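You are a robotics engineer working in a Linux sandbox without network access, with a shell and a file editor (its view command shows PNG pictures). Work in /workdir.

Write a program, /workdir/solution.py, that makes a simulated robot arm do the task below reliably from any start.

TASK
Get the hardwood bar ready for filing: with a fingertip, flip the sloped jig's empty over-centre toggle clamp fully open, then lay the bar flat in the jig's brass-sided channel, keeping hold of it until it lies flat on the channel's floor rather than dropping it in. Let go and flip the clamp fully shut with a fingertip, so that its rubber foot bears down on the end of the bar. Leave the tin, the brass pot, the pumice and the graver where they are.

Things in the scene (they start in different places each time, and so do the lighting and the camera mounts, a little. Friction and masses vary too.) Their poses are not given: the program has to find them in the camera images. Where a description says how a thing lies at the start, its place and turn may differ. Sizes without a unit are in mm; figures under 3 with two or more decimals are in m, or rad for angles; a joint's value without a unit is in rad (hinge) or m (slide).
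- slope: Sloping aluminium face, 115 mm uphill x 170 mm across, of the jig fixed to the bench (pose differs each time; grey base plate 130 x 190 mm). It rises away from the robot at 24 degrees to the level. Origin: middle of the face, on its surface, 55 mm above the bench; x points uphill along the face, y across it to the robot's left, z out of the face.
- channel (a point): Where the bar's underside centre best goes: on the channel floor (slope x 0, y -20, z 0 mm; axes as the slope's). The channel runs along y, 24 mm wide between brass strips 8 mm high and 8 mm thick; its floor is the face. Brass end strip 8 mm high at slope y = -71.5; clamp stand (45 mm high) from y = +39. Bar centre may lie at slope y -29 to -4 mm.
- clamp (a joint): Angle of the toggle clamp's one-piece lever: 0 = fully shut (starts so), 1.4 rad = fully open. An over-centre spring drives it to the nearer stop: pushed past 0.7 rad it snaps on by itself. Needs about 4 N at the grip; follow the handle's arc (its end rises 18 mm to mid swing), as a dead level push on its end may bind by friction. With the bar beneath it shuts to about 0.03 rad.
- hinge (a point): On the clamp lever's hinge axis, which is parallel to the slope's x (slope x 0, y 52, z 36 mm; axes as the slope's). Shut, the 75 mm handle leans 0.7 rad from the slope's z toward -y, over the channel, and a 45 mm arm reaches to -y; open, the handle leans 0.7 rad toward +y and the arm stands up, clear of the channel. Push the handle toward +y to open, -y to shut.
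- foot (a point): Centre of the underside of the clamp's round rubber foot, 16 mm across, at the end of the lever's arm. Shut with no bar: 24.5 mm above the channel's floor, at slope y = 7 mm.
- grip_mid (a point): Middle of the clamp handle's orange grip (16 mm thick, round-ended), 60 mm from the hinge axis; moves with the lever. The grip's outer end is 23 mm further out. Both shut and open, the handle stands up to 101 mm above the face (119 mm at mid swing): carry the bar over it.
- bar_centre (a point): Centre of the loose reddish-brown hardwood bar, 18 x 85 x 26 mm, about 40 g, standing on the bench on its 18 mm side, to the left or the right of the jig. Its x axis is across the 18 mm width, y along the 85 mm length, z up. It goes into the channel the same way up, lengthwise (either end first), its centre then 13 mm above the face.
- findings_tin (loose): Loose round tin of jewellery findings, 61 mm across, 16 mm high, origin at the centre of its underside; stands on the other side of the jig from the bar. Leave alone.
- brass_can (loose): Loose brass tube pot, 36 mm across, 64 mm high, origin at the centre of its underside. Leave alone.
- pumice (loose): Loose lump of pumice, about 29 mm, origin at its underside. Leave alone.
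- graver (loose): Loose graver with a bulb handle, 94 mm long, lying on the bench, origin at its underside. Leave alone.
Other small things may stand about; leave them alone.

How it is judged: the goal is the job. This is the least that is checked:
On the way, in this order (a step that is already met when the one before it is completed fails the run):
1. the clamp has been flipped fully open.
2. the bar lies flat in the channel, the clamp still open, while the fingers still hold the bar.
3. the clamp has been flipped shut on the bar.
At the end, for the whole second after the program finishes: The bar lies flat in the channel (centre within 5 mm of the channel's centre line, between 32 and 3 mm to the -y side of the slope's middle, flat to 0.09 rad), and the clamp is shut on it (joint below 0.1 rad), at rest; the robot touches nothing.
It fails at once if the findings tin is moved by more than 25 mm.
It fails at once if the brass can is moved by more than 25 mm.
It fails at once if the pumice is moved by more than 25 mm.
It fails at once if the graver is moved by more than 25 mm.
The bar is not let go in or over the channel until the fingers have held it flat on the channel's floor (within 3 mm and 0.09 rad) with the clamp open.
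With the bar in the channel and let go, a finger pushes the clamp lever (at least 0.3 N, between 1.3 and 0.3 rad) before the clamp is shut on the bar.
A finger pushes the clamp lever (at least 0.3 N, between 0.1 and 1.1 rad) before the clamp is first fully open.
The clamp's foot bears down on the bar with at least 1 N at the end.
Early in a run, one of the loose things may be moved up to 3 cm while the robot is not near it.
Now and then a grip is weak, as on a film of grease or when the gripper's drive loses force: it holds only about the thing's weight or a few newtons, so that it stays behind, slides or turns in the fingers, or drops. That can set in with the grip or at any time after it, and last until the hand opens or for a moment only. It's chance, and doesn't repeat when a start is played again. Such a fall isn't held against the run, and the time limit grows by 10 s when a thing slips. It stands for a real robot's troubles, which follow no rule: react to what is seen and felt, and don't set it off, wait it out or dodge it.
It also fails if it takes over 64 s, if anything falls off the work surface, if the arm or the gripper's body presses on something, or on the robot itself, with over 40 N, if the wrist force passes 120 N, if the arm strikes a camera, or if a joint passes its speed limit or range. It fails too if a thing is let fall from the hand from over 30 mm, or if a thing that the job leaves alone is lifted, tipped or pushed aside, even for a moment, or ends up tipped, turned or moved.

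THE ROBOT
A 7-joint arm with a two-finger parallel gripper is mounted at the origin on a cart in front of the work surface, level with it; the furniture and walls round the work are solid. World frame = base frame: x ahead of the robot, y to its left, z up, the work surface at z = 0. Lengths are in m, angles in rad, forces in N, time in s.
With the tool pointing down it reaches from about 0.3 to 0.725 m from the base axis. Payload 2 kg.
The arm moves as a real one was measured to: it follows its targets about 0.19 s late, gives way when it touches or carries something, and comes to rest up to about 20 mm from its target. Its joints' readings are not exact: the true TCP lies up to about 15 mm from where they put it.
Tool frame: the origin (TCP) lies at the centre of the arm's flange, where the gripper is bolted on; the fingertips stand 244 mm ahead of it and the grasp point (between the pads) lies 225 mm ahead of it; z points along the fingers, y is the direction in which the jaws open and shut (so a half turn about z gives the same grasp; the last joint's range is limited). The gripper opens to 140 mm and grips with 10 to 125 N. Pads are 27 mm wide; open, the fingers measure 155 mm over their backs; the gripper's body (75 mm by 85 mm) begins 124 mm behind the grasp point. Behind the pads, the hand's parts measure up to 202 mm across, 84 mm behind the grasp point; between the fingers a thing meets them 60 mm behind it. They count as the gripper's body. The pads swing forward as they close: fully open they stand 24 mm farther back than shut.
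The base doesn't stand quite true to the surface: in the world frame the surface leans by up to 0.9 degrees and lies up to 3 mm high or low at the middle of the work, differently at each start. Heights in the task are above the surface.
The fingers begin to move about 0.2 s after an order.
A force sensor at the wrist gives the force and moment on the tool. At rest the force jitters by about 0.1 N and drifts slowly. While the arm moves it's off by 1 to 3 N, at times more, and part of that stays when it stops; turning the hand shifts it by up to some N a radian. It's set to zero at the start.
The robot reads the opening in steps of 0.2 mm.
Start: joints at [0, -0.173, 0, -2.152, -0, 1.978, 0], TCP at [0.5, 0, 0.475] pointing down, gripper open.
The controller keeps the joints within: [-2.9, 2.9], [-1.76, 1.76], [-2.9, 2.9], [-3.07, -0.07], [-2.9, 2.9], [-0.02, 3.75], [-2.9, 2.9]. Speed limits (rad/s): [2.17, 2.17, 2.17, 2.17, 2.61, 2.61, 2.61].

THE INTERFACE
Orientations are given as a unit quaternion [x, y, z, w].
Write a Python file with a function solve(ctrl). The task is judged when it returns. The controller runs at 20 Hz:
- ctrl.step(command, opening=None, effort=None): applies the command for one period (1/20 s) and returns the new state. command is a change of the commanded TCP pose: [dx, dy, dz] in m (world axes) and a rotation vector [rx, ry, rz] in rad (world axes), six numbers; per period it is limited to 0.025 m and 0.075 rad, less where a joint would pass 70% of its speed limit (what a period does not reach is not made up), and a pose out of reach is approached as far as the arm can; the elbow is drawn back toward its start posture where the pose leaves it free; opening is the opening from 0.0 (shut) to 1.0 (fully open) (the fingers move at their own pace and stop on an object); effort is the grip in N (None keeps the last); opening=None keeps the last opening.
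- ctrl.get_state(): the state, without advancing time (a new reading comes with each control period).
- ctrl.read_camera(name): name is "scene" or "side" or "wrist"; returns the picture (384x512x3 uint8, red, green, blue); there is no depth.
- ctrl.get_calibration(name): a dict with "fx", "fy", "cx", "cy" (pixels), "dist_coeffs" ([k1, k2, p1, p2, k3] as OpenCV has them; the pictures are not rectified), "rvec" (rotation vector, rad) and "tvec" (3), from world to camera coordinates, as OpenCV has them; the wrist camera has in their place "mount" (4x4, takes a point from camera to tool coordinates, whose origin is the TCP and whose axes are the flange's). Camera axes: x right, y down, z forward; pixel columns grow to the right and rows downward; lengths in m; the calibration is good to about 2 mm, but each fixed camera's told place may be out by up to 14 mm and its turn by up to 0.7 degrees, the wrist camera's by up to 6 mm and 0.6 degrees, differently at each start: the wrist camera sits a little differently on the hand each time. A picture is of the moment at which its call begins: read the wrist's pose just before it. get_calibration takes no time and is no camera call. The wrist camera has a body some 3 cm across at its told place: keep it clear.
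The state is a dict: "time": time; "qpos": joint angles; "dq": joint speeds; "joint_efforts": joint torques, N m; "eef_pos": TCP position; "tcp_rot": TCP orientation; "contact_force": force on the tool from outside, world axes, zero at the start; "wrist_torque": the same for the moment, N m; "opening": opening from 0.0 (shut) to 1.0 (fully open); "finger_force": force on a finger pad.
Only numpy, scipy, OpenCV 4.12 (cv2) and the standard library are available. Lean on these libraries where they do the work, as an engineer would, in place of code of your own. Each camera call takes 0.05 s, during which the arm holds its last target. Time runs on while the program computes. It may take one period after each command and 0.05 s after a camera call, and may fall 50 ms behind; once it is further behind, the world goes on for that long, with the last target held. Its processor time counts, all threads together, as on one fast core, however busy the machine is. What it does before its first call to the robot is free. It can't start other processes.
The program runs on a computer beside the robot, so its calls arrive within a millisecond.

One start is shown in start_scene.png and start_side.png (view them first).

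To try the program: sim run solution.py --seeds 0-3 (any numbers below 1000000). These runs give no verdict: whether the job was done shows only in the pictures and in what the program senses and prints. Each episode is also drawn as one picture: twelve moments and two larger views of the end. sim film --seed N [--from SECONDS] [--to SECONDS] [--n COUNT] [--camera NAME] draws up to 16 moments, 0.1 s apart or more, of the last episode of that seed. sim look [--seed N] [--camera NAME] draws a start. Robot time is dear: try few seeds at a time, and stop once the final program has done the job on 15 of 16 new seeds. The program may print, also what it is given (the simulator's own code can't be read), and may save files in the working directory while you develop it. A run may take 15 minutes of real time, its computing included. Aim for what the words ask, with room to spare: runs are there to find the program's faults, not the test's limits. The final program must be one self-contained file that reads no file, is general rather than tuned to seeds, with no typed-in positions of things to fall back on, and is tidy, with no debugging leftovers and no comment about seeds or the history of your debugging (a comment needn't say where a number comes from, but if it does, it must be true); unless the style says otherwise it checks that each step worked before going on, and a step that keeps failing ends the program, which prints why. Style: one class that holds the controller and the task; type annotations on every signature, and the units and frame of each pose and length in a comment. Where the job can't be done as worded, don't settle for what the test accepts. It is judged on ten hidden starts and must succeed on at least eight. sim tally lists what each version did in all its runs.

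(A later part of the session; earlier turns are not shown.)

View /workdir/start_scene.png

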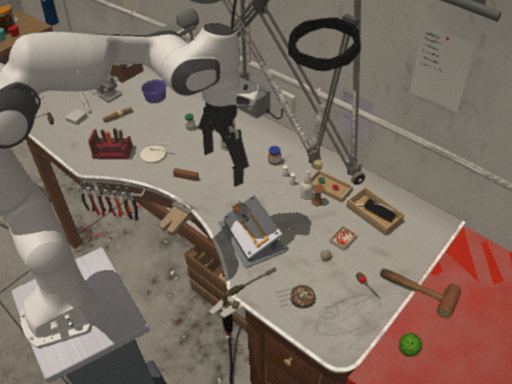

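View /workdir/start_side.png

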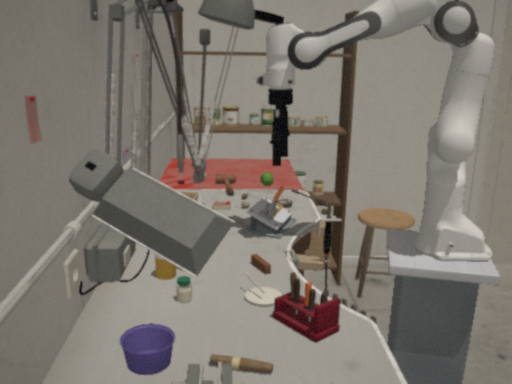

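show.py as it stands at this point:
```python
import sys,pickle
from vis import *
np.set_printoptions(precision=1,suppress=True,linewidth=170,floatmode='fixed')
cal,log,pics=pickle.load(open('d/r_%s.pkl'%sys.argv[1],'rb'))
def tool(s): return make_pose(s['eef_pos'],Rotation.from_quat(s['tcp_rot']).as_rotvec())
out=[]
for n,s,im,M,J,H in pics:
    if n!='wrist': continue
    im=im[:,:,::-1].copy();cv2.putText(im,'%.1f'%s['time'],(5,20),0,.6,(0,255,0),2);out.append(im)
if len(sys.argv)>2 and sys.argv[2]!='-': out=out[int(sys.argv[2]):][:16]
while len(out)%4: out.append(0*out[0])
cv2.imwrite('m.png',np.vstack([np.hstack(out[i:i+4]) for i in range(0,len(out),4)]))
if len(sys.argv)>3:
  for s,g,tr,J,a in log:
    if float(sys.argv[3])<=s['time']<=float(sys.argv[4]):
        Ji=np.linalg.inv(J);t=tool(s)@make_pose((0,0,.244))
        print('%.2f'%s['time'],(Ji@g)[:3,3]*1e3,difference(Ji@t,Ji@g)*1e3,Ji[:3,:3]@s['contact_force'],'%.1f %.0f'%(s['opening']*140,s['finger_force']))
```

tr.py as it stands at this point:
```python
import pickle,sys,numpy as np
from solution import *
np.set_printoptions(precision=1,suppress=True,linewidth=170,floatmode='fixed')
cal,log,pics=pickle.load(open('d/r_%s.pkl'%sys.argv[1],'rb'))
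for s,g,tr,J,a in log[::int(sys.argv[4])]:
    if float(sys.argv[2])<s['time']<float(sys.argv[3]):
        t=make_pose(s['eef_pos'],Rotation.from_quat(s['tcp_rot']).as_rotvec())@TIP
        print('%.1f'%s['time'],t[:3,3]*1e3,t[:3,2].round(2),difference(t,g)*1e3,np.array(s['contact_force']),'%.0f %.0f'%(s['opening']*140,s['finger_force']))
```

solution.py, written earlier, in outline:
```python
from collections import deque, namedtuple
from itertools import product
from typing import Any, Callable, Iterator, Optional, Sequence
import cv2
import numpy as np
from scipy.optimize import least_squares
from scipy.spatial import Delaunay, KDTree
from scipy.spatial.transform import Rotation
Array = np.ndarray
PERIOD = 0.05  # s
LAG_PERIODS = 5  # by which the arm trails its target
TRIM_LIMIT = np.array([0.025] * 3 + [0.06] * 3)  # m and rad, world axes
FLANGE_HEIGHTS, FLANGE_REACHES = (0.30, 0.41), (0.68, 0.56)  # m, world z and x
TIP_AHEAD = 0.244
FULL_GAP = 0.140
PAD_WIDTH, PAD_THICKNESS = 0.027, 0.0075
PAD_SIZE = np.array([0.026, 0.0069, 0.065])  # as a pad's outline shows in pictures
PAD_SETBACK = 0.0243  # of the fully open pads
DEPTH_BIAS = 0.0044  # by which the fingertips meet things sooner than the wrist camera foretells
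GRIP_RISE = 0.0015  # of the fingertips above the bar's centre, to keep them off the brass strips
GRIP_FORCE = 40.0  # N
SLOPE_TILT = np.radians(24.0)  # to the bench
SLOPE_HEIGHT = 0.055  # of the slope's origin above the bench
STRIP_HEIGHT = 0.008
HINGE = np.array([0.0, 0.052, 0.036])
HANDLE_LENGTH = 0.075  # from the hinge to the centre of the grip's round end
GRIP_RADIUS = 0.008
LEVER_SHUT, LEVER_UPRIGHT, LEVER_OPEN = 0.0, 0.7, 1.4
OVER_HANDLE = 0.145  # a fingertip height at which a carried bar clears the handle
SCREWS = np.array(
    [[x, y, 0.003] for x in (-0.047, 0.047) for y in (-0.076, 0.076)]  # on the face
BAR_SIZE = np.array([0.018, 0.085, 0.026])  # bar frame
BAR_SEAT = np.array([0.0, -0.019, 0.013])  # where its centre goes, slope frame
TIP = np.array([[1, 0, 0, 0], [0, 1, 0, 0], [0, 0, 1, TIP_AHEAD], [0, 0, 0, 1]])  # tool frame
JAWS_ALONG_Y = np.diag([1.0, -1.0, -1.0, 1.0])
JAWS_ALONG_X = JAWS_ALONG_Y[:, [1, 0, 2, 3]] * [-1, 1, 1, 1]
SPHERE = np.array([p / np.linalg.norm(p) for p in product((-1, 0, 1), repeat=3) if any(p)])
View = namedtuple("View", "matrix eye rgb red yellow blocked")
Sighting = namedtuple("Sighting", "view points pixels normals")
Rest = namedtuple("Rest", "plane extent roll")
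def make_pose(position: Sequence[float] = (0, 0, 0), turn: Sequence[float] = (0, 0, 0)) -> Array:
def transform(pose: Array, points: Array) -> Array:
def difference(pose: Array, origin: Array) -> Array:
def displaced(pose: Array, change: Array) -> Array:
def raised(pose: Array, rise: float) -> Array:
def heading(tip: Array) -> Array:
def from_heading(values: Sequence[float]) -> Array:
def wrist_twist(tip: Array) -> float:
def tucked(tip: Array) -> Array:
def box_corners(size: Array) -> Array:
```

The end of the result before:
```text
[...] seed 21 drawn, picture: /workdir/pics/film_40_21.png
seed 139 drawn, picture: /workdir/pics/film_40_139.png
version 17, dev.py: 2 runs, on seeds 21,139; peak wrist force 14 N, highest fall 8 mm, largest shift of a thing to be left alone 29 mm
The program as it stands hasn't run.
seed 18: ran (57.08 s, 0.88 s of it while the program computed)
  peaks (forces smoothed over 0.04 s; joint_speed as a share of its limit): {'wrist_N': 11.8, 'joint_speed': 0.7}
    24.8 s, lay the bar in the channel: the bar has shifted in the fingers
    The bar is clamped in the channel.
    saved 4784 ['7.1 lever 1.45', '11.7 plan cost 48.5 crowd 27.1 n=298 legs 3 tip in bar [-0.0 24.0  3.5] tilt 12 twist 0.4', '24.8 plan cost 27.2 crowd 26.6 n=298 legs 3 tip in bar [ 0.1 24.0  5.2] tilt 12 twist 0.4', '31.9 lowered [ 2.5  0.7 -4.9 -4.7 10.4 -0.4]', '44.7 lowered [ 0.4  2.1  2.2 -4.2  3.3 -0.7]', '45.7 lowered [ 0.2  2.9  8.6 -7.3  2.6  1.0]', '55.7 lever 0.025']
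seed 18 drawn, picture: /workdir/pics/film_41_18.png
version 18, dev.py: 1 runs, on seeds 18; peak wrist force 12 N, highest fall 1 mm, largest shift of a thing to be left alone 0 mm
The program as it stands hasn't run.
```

```bash
cd /workdir && grep -v plan d/l_7450.txt | sed -n 5,30p; python3 show.py 7450 4; cp m.png m6.png; grep -v plan d/l_4784.txt | sed -n 5,50p; python3 show.py 4784 4; python3 tr.py 7450 20 28.5 4
```

View /workdir/m6.png

View /workdir/m.png

```text
6.9 > find_bar
10.7 bar 0.92 [614.4 299.3  19.4] [-1.0 -1.5 -5.4  0.1  0.4 59.5]
10.7 > pick_up
22.4 bar 0.95 [608.1 298.0  17.5] [ 5.9  2.6 -1.9  0.1 -0.3 17.5]
24.1 > close_on
24.6 gap 15.0 42
24.6 bar 0.96 [609.2 297.5  17.6] [ 0.8  0.2  0.1 -0.4 -0.6  6.3]
27.6 bar 0.96 [578.2 306.9 186.5] [ -0.1   0.3   0.2 -13.7  -1.9   3.4]
29.6 jig 0.003 None
29.6 jig 0.009 None
29.6 bar 0.96 [542.7 -69.3 192.1] [-0.0 -1.4 -1.5 18.3 -0.8  2.5]
32.4 jig 0.003 [-6.8 -3.5 -2.9 -0.6  0.2  4.1]
32.4 bar 0.86 [583.5 -75.6 106.1] [  1.3  -6.5   4.9 -60.2  -1.5  -0.2]
32.4 > put_back
38.9 > lower
41.8 lowered [-3.7 -2.6  5.9  3.5 -2.1 -0.8]
41.8 > let_go
44.1 bar 0.95 [619.0 308.4  17.1] [-2.6 -9.9 -2.4  0.1 -0.3 10.4]
46.6 > close_on
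47.4 > find_bar
56.0 bar 0.94 [640.0 318.7  16.3] [ -0.9  -1.3   0.2 -39.1   0.3   0.2]
56.0 bar 0.52 [366.5 532.1  16.7] [-1.2  4.4  2.3 -4.3 -0.0  0.0]
56.0 bar 0.75 [641.6 320.1   9.6] [-0.9 -4.7 -9.8  0.1 -0.1 15.6]
56.0 bar 0.54 [366.6 531.6  19.7] [  0.5   7.4   0.2  -0.0   0.0 -12.4]
56.0 bar 0.95 [638.8 317.7  20.9] [-4.6  1.6  0.2  6.0 54.0 70.8]
56.0 bar 0.51 [363.2 533.1  14.9] [   1.8    1.8   -2.9  -68.8 -201.2   25.9]
7.1 > find_bar
11.7 bar 0.90 [587.0 299.7  29.3] [-1.7  0.3  3.0 -0.1  0.0 36.1]
11.7 > pick_up
16.8 bar 0.93 [583.7 304.5  26.9] [ 5.8 -1.3 -2.4  0.1  0.5 22.9]
18.8 > close_on
19.2 gap 15.0 42
19.2 bar 0.92 [584.7 305.4  26.8] [-0.1 -1.3 -0.1  0.8  0.2  2.1]
21.7 bar 0.92 [582.0 296.2 190.0] [-0.0 -0.2 -0.3 11.2  0.6  0.6]
23.0 jig 0.003 [-0.9  1.2 -0.5  0.3  1.0  3.5]
23.0 bar 0.94 [574.6  99.6 189.4] [  0.2   1.8  -4.2 138.1   0.5  -3.4]
24.8 jig 0.003 [-1.0  1.8  0.8  0.0  1.3 -0.2]
24.8 bar 0.93 [615.1  92.0 104.4] [  0.1   2.2  -3.6 141.5   0.2   0.6]
24.8 > put_back
29.5 > lower
31.9 lowered [ 2.5  0.7 -4.9 -4.7 10.4 -0.4]
31.9 > let_go
34.2 bar 0.93 [587.6 298.3  26.2] [-1.4  0.6 -3.0  0.1  0.6 -6.4]
36.3 > close_on
36.8 gap 15.0 41
36.8 bar 0.94 [589.6 299.0  26.2] [-0.1 -1.9 -0.1  0.7  0.2  2.3]
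39.2 bar 0.94 [581.0 296.7 190.0] [  0.0  -0.3   0.0 -13.4   0.4  -2.6]
40.5 jig 0.003 [ 1.1 -1.7 -1.7 -0.3  1.0 -0.4]
40.5 bar 0.96 [572.7 105.8 192.7] [  0.1  -0.6  -0.4 -19.4   0.4  -4.0]
42.3 jig 0.003 [-1.4  1.5  2.4  3.4  1.2  5.4]
42.3 bar 0.92 [614.9  94.8 106.9] [ -0.0  -0.3   0.0 -16.4   0.2   0.2]
42.3 > lower
44.7 lowered [ 0.4  2.1  2.2 -4.2  3.3 -0.7]
44.7 > lower
45.7 lowered [ 0.2  2.9  8.6 -7.3  2.6  1.0]
45.7 jig 0.003 [ 0.1 -0.4  0.9  1.0  0.4 -0.9]
45.7 > let_go
50.0 jig 0.003 [ 1.5 -3.6 -1.7  0.4 -3.8 -8.1]
50.1 bar 0.87 [626.7  90.7  77.8] [ -2.9   3.1  -0.9   1.9 -23.3  15.0]
50.1 > flip_clamp
55.7 jig 0.003 [ 0.7  1.3  0.0  1.1 -0.9  1.1]
55.7 lever 0.025
55.7 bar 0.85 [627.4  92.0  78.7] [ -2.8   3.3  -0.2   3.6 -10.9 -12.6]
20.1 [570.2 277.3 136.5] [ 0.1  0.6 -0.8] [-5.5  0.6 17.1  5.0 16.3 -7.7] [ 0.3 -0.3  0.3] 44 0
20.2 [571.9 277.2 120.9] [ 0.1  0.6 -0.8] [-3.8  0.6 16.1  3.9 11.6 -5.3] [ 0.2 -0.3  0.2] 44 0
20.4 [573.1 277.1 105.9] [ 0.1  0.6 -0.8] [-2.6  0.5 15.0  3.1  8.0 -3.5] [ 0.2 -0.2  0.3] 44 0
20.6 [573.8 277.0  91.8] [ 0.1  0.6 -0.8] [-1.8  0.3 13.4  2.3  5.5 -2.2] [ 0.1 -0.0 -0.3] 44 0
20.9 [574.1 276.7  79.1] [ 0.1  0.6 -0.8] [-1.6  0.1 11.0  1.3  4.1 -1.2] [ 0.3 -0.0  0.1] 44 0
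21.1 [573.9 276.4  68.4] [ 0.1  0.6 -0.8] [-1.8 -0.2  8.1  0.2  3.3 -0.6] [ 0.4  0.3 -0.1] 44 0
21.2 [573.6 276.1  60.3] [ 0.1  0.6 -0.8] [-2.0 -0.5  4.8 -0.7  2.9 -0.1] [ 0.6 -0.1  0.1] 44 0
21.4 [573.4 275.8  55.6] [ 0.1  0.6 -0.8] [-2.6 -0.5  1.2 -1.5  2.6  0.3] [-0.2  0.1 -0.1] 44 0
21.6 [573.7 275.0  54.3] [ 0.1  0.6 -0.8] [-8.5  5.0 -0.1 -1.5  2.3 -0.3] [-0.2  0.4  0.2] 44 0
21.9 [579.2 268.5  55.0] [ 0.1  0.6 -0.8] [-13.2   8.7   0.6  -1.1  -3.2  -8.0] [-0.1  0.5 -0.0] 44 0
22.1 [592.9 258.2  55.7] [ 0.1  0.5 -0.8] [ -8.4   7.2   1.3  -0.8 -15.0 -20.9] [ 0.3 -0.2 -0.1] 44 0
22.2 [603.8 249.2  54.4] [ 0.1  0.5 -0.8] [ -0.1   0.9  -0.0  -3.4 -18.7 -22.6] [ 0.0 -0.3 -0.5] 44 0
22.5 [607.8 246.7  52.9] [ 0.1  0.5 -0.8] [  3.9  -2.2  -0.6  -2.6 -16.3 -17.0] [ 0.5 -0.6 -0.4] 44 0
22.7 [607.0 248.9  52.1] [ 0.1  0.5 -0.8] [  3.5  -3.2   4.2  -2.0 -15.0 -13.6] [ 0.5 -0.1  0.2] 44 0
22.9 [604.5 253.0  47.8] [ 0.1  0.6 -0.8] [  1.5  -3.9   8.5   0.1  -8.4 -11.8] [-0.1 -0.4  0.3] 44 0
23.1 [601.1 258.5  40.0] [ 0.1  0.6 -0.8] [-1.4 -3.3  9.2  3.3  2.5 -8.0] [ 0.1 -0.3  0.5] 44 0
23.3 [598.3 263.5  31.7] [ 0.1  0.6 -0.8] [-3.8 -1.6  6.6  6.4 11.0 -0.1] [-0.0 -0.3  0.3] 44 0
23.5 [597.4 266.5  26.4] [ 0.1  0.6 -0.8] [-4.6  1.0  2.1  9.0 15.0  6.1] [-0.1 -0.3  0.2] 44 0
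23.7 [598.6 267.4  25.5] [ 0.1  0.6 -0.8] [-3.5  1.8  1.1 10.1 13.3  6.1] [-0.3 -0.2 -0.0] 44 0
23.9 [600.3 266.9  25.5] [ 0.1  0.6 -0.8] [-1.7  1.4  1.2  8.1  8.6  4.0] [-0.1 -0.2  0.1] 44 0
24.1 [602.1 266.6  25.2] [ 0.1  0.6 -0.8] [0.1 1.0 0.9 4.8 2.9 2.2] [-0.5 -0.0  0.2] 44 0
24.3 [603.1 266.5  25.1] [ 0.1  0.6 -0.8] [ 1.1  0.9  0.8  2.8 -0.6  2.0] [-0.5 -0.0  0.2] 44 0
24.5 [604.2 266.1  25.4] [ 0.1  0.6 -0.8] [ 2.2  0.5  1.1  2.2 -3.3  2.0] [ 0.0  0.2 -0.5] 15 42
24.8 [604.2 266.0  25.3] [ 0.1  0.6 -0.8] [ 1.9  2.8 -3.0  2.6 -3.3  5.0] [-0.2 -0.0 -0.5] 15 42
24.9 [605.1 263.7  25.4] [ 0.1  0.6 -0.8] [  2.0   7.7 -15.7   0.2  -4.8  13.5] [-0.5  0.6  0.0] 15 42
25.1 [610.5 255.7  30.4] [ 0.1  0.6 -0.8] [  6.7   6.3 -22.1  -5.6 -16.0  16.7] [ 0.3 -0.2 -0.6] 15 42
25.4 [617.7 249.3  43.3] [ 0.1  0.5 -0.8] [ 16.2  -1.5 -11.1  -6.6 -33.7  13.1] [-0.0 -0.0 -0.8] 15 42
25.6 [615.6 251.5  50.2] [ 0.1  0.6 -0.8] [ 27.7 -12.9  -4.2  -2.5 -32.5  10.9] [ 1.1 -0.7  0.3] 15 42
25.8 [596.8 264.3  50.4] [ 0.1  0.6 -0.8] [ 20.5 -11.7  -4.0   1.6 -11.9  21.5] [ 0.3 -0.3 -0.4] 15 42
25.9 [578.4 275.7  51.9] [ 0.1  0.6 -0.8] [ 2.7 -0.9 -5.2  1.9  5.6 31.2] [-0.4  1.2 -0.6] 15 42
26.1 [574.3 276.5  56.6] [ 0.1  0.6 -0.8] [ -1.4  -0.1 -11.4   0.6   7.6  25.5] [-0.1 -0.2 -0.7] 15 42
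26.4 [577.3 276.3  67.7] [ 0.1  0.6 -0.8] [  1.6  -0.4 -17.5   2.4   0.3  10.7] [-0.2 -0.1 -0.8] 15 42
26.6 [582.4 277.5  85.7] [ 0.1  0.6 -0.8] [  6.7   0.8 -20.9   5.3 -13.3  -7.0] [ 0.6  0.0 -0.8] 15 42
26.8 [582.2 279.1 107.7] [ 0.1  0.6 -0.8] [  6.6   2.5 -22.1   5.1 -15.3  -9.3] [ 0.6 -0.4 -1.0] 15 42
26.9 [579.3 278.1 131.2] [ 0.1  0.6 -0.8] [  3.6   1.4 -21.6   3.4 -11.9  -7.6] [-0.3 -0.1 -0.2] 15 42
27.1 [575.2 276.2 153.2] [ 0.1  0.6 -0.8] [ -0.4  -0.5 -20.1   0.9  -8.0  -6.3] [-0.1 -0.1 -0.0] 15 42
27.4 [572.2 275.3 172.8] [ 0.1  0.6 -0.8] [ -3.5  -1.3 -16.3  -0.5  -5.5  -5.1] [ 0.3 -0.4  0.0] 15 42
27.6 [572.0 275.6 188.7] [ 0.1  0.6 -0.8] [-3.7 -1.1 -9.4  0.2 -4.6 -4.2] [-0.6 -0.3 -0.6] 15 42
27.8 [573.0 275.9 198.1] [ 0.1  0.6 -0.8] [-2.0  4.7 -1.4  2.3  2.1 -3.2] [ 0.1  0.2 -0.1] 15 42
28.0 [575.9 269.5 198.3] [ 0.1  0.6 -0.8] [  5.2  37.3  -2.0   9.7  43.2 -11.0] [-0.3  1.6 -0.5] 15 42
28.2 [577.9 232.4 196.0] [ 0.1  0.5 -0.8] [ 14.7  65.5  -5.7   9.7  85.0 -11.7] [ 0.8  2.2 -1.0] 15 42
28.4 [573.6 159.1 194.4] [ 0.2  0.5 -0.8] [ 19.3  70.6  -8.9   0.9 105.3  -8.4] [0.7 0.6 0.0] 15 42
```

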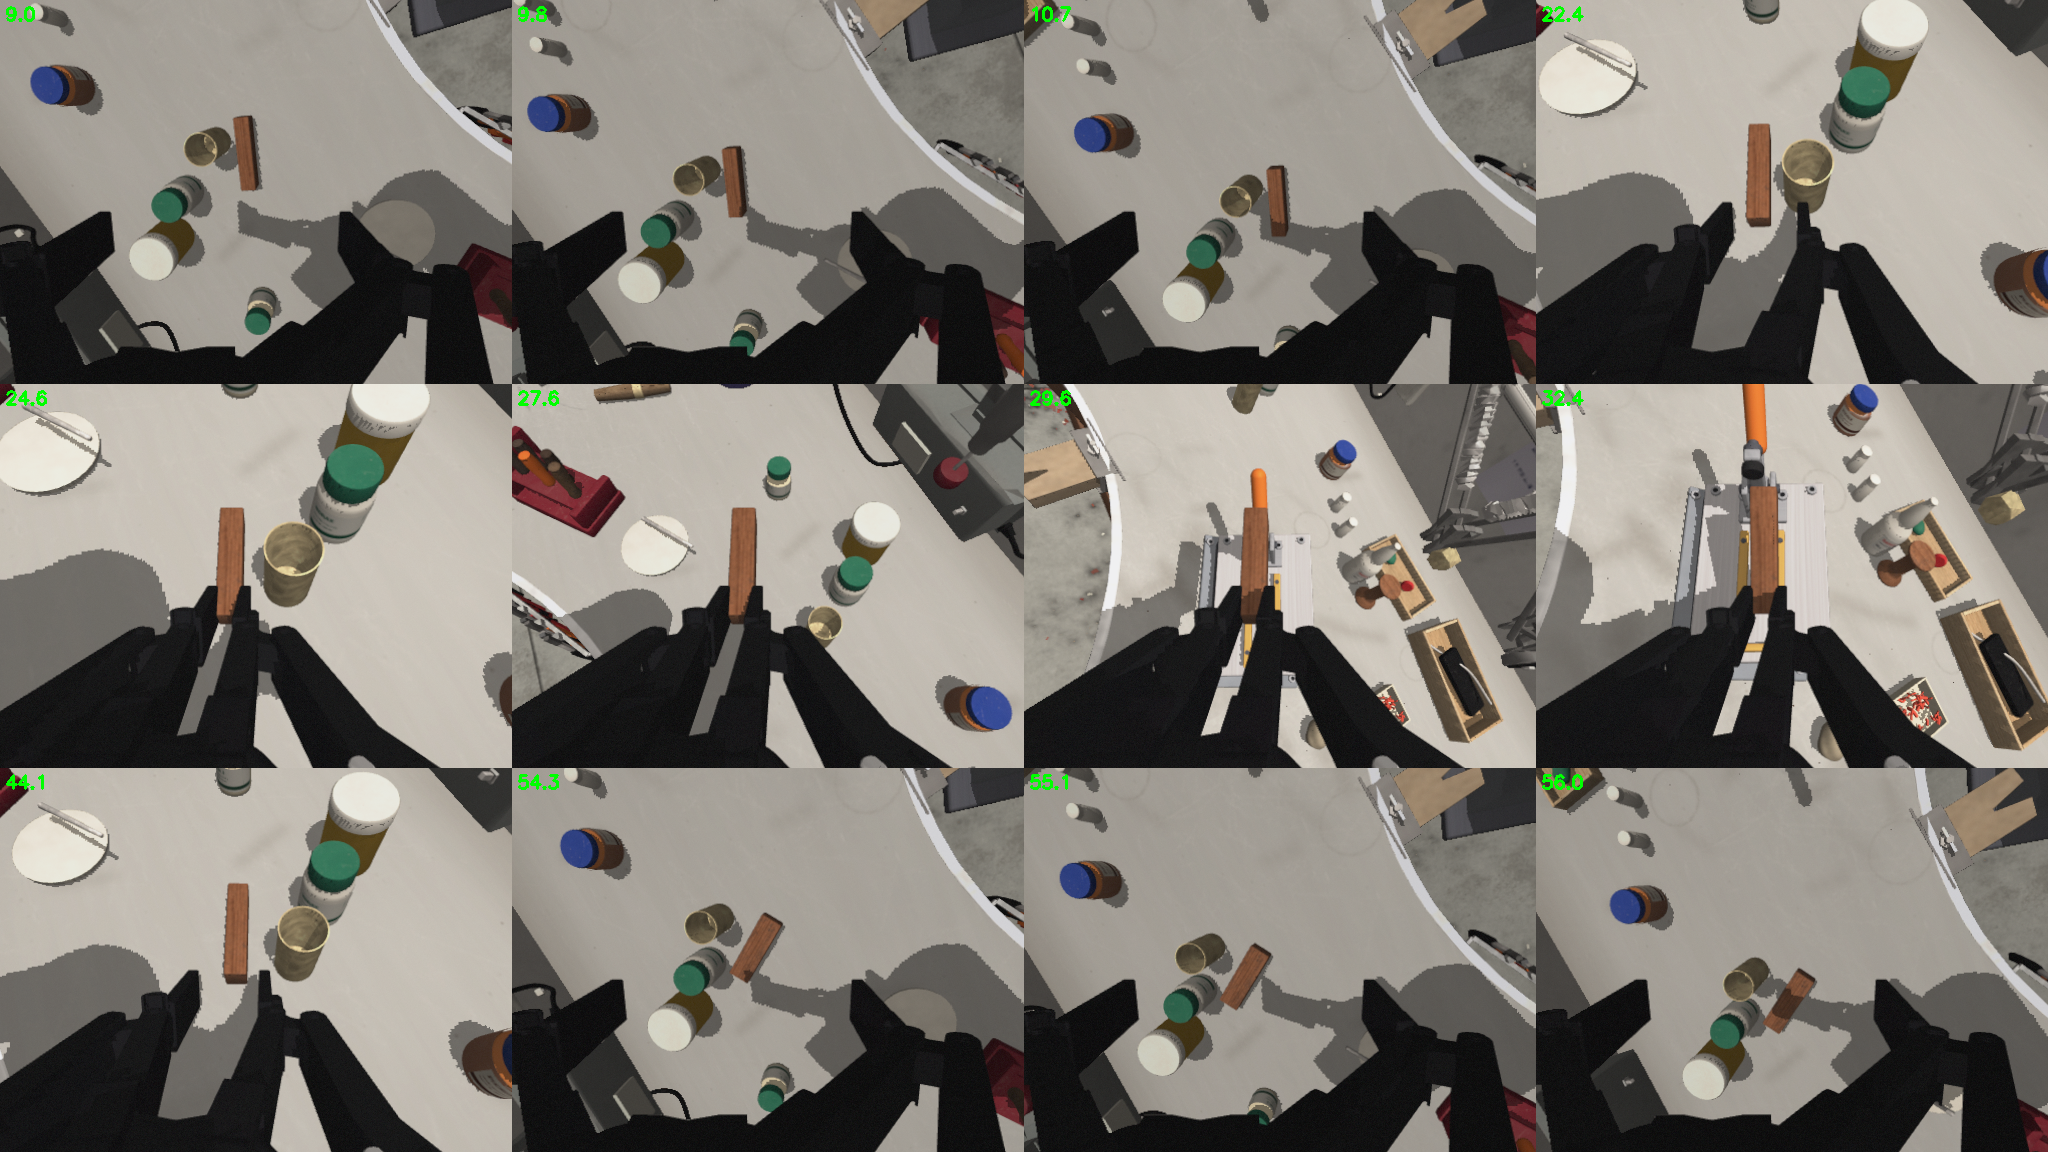

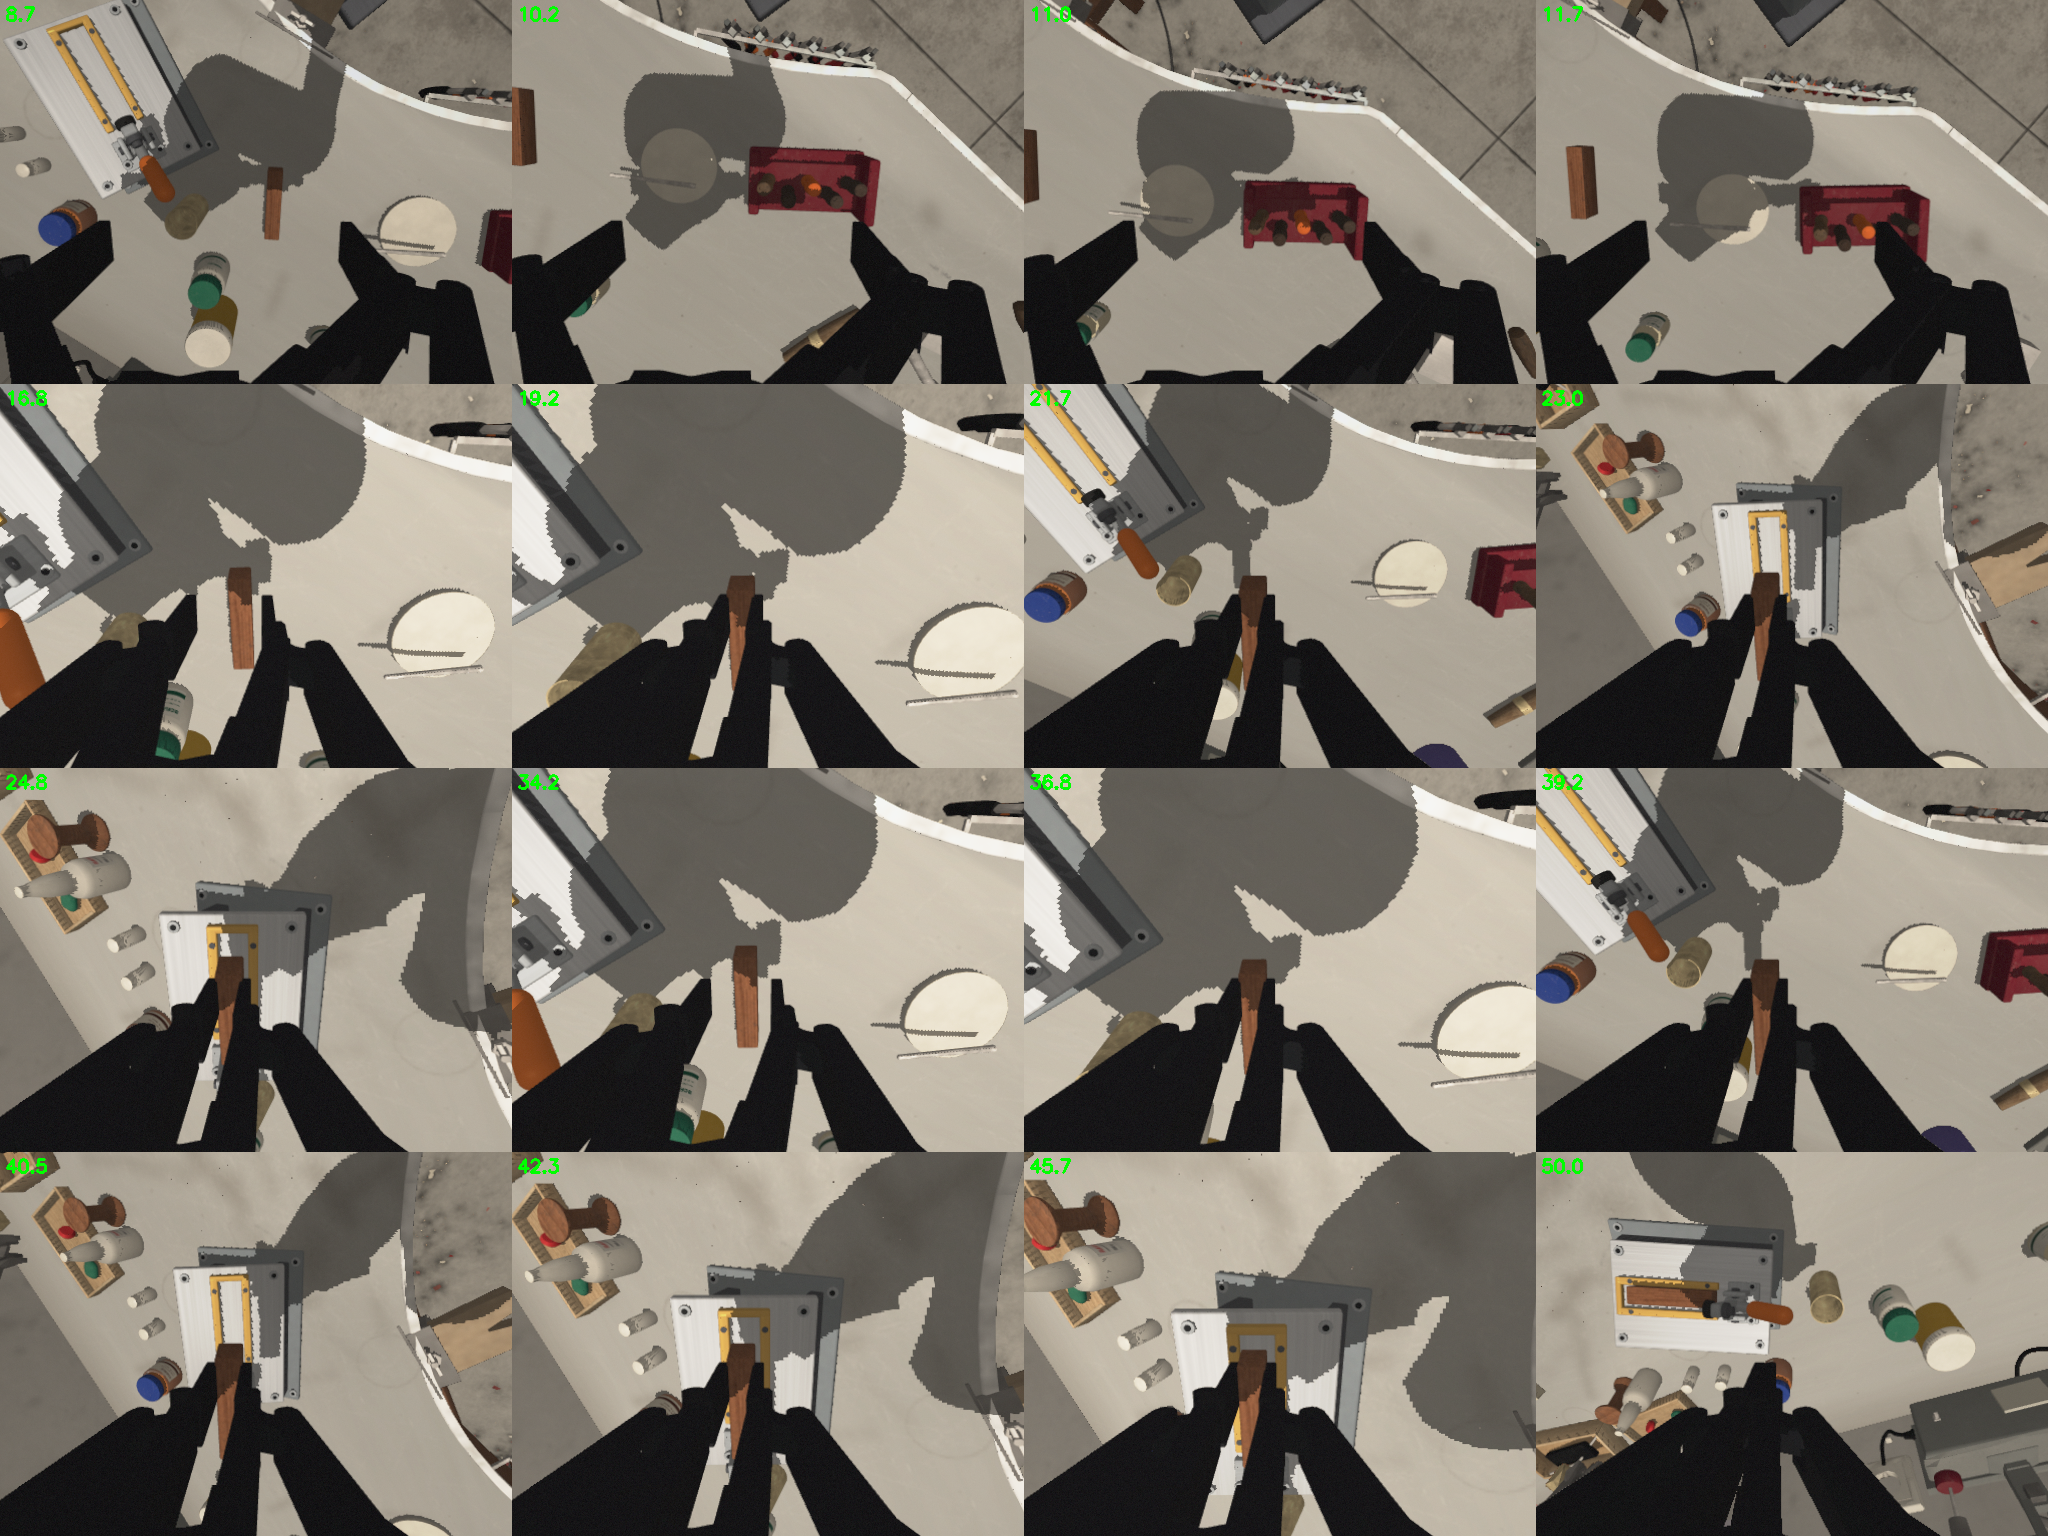

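```bash
cd /workdir && cat > fr.py <<'EOF'
import pickle,sys,numpy as np
from solution import *
np.set_printoptions(precision=1,suppress=True,linewidth=170,floatmode='fixed')
DH=[(0,.333,0),(0,0,-1),(0,.316,1),(.0825,0,1),(-.0825,.384,-1),(0,0,1),(.088,.107,1)]
def fk(q):
    T=np.eye(4);F=[]
    for (a,d,al),t in zip(DH,q):
        T=T@make_pose((a,0,0),(al*np.pi/2,0,0))@make_pose((0,0,d),(0,0,t));F.append(T)
    p=(T@TIP)[:3,3]
    return T,np.array([np.r_[np.cross(f[:3,2],p-f[:3,3]),f[:3,2]] for f in F]).T
def data(key):
    cal,log,pics=pickle.load(open('d/r_%s.pkl'%key,'rb'));R=[]
    S=[displaced(g,tr) for s,g,tr,J,a in log]
    for i,(s,g,tr,Jg,a) in enumerate(log):
        if i<8 or i+1>=len(log): continue
        t=make_pose(s['eef_pos'],Rotation.from_quat(s['tcp_rot']).as_rotvec())
        T,J=fk(s['qpos'])
        if i==8: print(key,'fk err',difference(T,t)*1e3)
        if np.linalg.norm(s['contact_force'])>3.5 or s['time']-log[i-6][0]['time']>.31: continue
        R.append((J,np.array(s['dq']),difference(S[i-3],t@TIP),np.array(s['joint_efforts']),s['time']))
    return R
if __name__=='__main__':
 for key in '7450 4784 2443 9950 5214 1424 6471'.split():
    R=data(key);A=[];B=[];W=np.array([1,1,1,.25,.25,.25])
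    for J,dq,e,_,_ in R:
        if abs(dq).max()>.5: continue
        mv=abs(dq)>.006
        K=J*W[:,None]; N=K[:,~mv]
        P=np.eye(6)-N@np.linalg.pinv(N) if N.size else np.eye(6)
        A.append(P@np.c_[K*np.sign(dq),K*dq,K]);B.append(P@(e*W))
    A=np.vstack(A);B=np.concatenate(B);x=np.linalg.lstsq(np.r_[A,.05*np.eye(21)],np.r_[B,np.zeros(21)],rcond=None)[0]
    print('  d',x[:7]*1e3,'b',x[7:14]*1e3,'off',x[14:]*1e3,'rms %.1f -> %.1f'%(B.std()*1e3,(B-A@x).std()*1e3))
EOF
python3 fr.py; python3 tr.py 4784 21 24 5;python3 tr.py 4784 44 46 3
```

```text
7450 fk err [ 0.0 -0.0 -0.0 -0.0  0.0 -0.0]
  d [ 2.7  7.0  2.5  5.6 15.2 11.9 25.5] b [ 35.0  75.3  66.5  96.8  66.6 117.6  51.5] off [-9.2 -4.8  8.4  6.1 -0.2 -6.9  2.6] rms 4.2 -> 2.0
4784 fk err [ 0.0 -0.0 -0.0 -0.0  0.0 -0.0]
  d [ 2.3  2.9  0.9  4.3 19.3 13.6 30.2] b [ 43.5 103.3  34.1 117.4  37.5 125.3  37.7] off [-11.9  -4.1  11.2   4.5  -3.8  -7.7   4.2] rms 4.1 -> 2.0
2443 fk err [ 0.0 -0.0 -0.0 -0.0  0.0 -0.0]
  d [ 4.6  7.8  2.2  5.8 21.3 15.4 27.8] b [ 65.4  86.0  26.3  85.9  15.1 114.6  19.9] off [ 3.7 -3.7 -3.4  6.6 -9.4 -6.9  9.3] rms 4.6 -> 1.7
9950 fk err [ 0.0  0.0 -0.0 -0.0  0.0 -0.0]
  d [ 4.9  8.0  1.1  7.9 15.7 13.1 22.7] b [11.7 73.5 55.2 96.1 53.0 68.2 63.0] off [ -4.5  -4.3   3.8   6.6   0.8 -13.9   3.5] rms 4.3 -> 2.0
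5214 fk err [ 0.0 -0.0 -0.0 -0.0  0.0 -0.0]
  d [ 4.3  6.6  0.2  5.4 18.1 18.4 29.4] b [41.7 82.1 70.3 95.0 30.9 89.7 46.3] off [ 1.7 -5.1 -3.0  5.8 -8.3 -7.9  5.7] rms 4.2 -> 1.6
1424 fk err [ 0.0 -0.0 -0.0 -0.0 -0.0 -0.0]
  d [ 3.9  2.9  2.4  4.2 15.2 13.0 23.7] b [29.4 85.0 29.0 88.6 34.2 97.2 38.4] off [-13.6  -3.9  14.5   6.4   5.4  -8.5  -2.2] rms 4.3 -> 1.9
6471 fk err [ 0.0 -0.0 -0.0 -0.0  0.0 -0.0]
  d [ 3.1  7.6  0.7  7.0 19.5 13.0 26.8] b [ 55.9  71.2  35.3  96.1  11.9 105.4  21.1] off [ -3.9  -2.7   3.1   8.5   0.8 -13.0   0.3] rms 4.3 -> 2.0
21.2 [565.6 279.9 157.7] [ 0.1  0.2 -1.0] [ -0.2   2.9 -19.7   9.7  -0.5  11.0] [ 0.1 -0.4 -0.1] 15 42
21.5 [565.4 278.9 182.4] [ 0.1  0.2 -1.0] [ -0.4   2.0 -13.1   7.6  -0.2   7.8] [ 0.1 -1.0 -0.4] 15 42
21.8 [565.7 278.1 199.0] [ 0.1  0.2 -1.0] [-0.2  2.5 -1.7  6.2  2.4  1.3] [ 0.6 -1.0 -0.1] 15 42
22.0 [567.3 272.3 199.9] [ 0.1  0.1 -1.0] [  1.3  35.0  -1.4  20.4  76.6 -93.2] [-0.0  0.4 -1.0] 15 42
22.3 [576.1 228.7 198.8] [ 0.2  0.1 -1.0] [  10.0   58.7   -3.6   47.2  130.8 -155.9] [ 1.3  0.6 -1.4] 15 42
22.5 [579.4 153.8 199.2] [ 0.3  0.1 -0.9] [  13.0   47.9   -4.2   62.4  124.6 -149.0] [ 0.6 -0.7  0.1] 15 44
22.8 [572.9  93.8 198.5] [ 0.4  0.1 -0.9] [  6.5  16.4  -5.3  38.5  70.7 -79.1] [ 0.7 -2.6 -1.1] 15 44
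23.0 [565.5  78.8 197.7] [ 0.4  0.1 -0.9] [ -1.0   1.5  -6.1  15.7  33.1 -25.8] [ 0.6 -1.1 -0.6] 15 44
23.3 [565.7  78.9 198.7] [ 0.4  0.1 -0.9] [ -5.7   2.5   6.0  10.3  20.2 -12.0] [ 1.1 -1.2 -0.9] 15 44
23.6 [567.9  78.1 191.6] [ 0.5  0.1 -0.9] [-15.2   3.9  24.5   2.2   4.2  -1.5] [ 0.8 -1.6  0.8] 15 44
23.8 [577.2  73.2 164.8] [ 0.5  0.1 -0.9] [-19.2   1.4  26.8   0.9  -0.4  -0.9] [ 0.7 -1.6 -0.1] 15 44
44.0 [618.8  68.8  87.0] [ 0.5  0.1 -0.9] [-1.4  0.3  3.4 -0.5  0.2  0.3] [ 1.1 -1.1 -0.3] 16 28
44.2 [620.0  68.7  84.9] [ 0.5  0.1 -0.9] [-1.3  0.4  3.8 -0.4 -0.5  0.4] [-0.9 -1.2  2.2] 16 28
44.3 [621.4  69.2  85.2] [ 0.5  0.1 -0.9] [-1.1  1.1  6.5  1.3 -3.6  1.0] [-0.7 -1.4  2.4] 16 28
44.5 [622.2  69.2  84.3] [ 0.5  0.1 -0.9] [ 1.4  0.7  2.1  2.1 -4.9  1.5] [-0.6 -1.0  2.6] 16 28
44.6 [622.8  68.9  83.3] [ 0.5  0.1 -0.9] [ 1.9  0.5  1.1  1.9 -4.8  1.2] [-0.3 -1.2  1.3] 16 28
44.8 [622.8  68.9  83.3] [ 0.5  0.1 -0.9] [ 1.2  0.6  2.7  2.5 -4.7  1.0] [-0.3 -1.1  1.3] 16 28
44.9 [622.8  68.9  83.3] [ 0.5  0.1 -0.9] [ 0.1  0.9  5.1  3.3 -4.7  0.6] [-0.7 -1.0  2.4] 16 28
45.1 [622.9  68.8  82.8] [ 0.5  0.1 -0.9] [-0.9  1.0  7.1  3.6 -5.0  0.0] [-0.8 -0.8  2.6] 16 28
45.2 [623.7  68.5  81.0] [ 0.5  0.1 -0.9] [-1.3  0.9  7.8  2.6 -5.3 -1.2] [-0.0 -1.3  2.8] 16 28
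45.4 [625.0  67.9  78.0] [ 0.5  0.1 -0.9] [-1.1  0.5  7.2  1.3 -4.7 -3.2] [ 0.1 -1.3  2.6] 16 28
45.5 [626.3  69.0  78.0] [ 0.5  0.1 -0.9] [ 2.1  1.3  3.2  1.4 -7.4 -1.6] [-2.8 -0.7  6.1] 17 27
45.7 [626.4  69.4  78.0] [ 0.5  0.1 -0.9] [ 2.1  1.6  3.2  1.9 -7.5 -1.3] [-1.7 -0.9  4.7] 17 26
45.9 [626.4  69.5  78.1] [ 0.5  0.1 -0.9] [ 2.2  1.8  3.3  3.0 -7.5 -1.5] [-1.9 -1.2  3.8] 17 25
```

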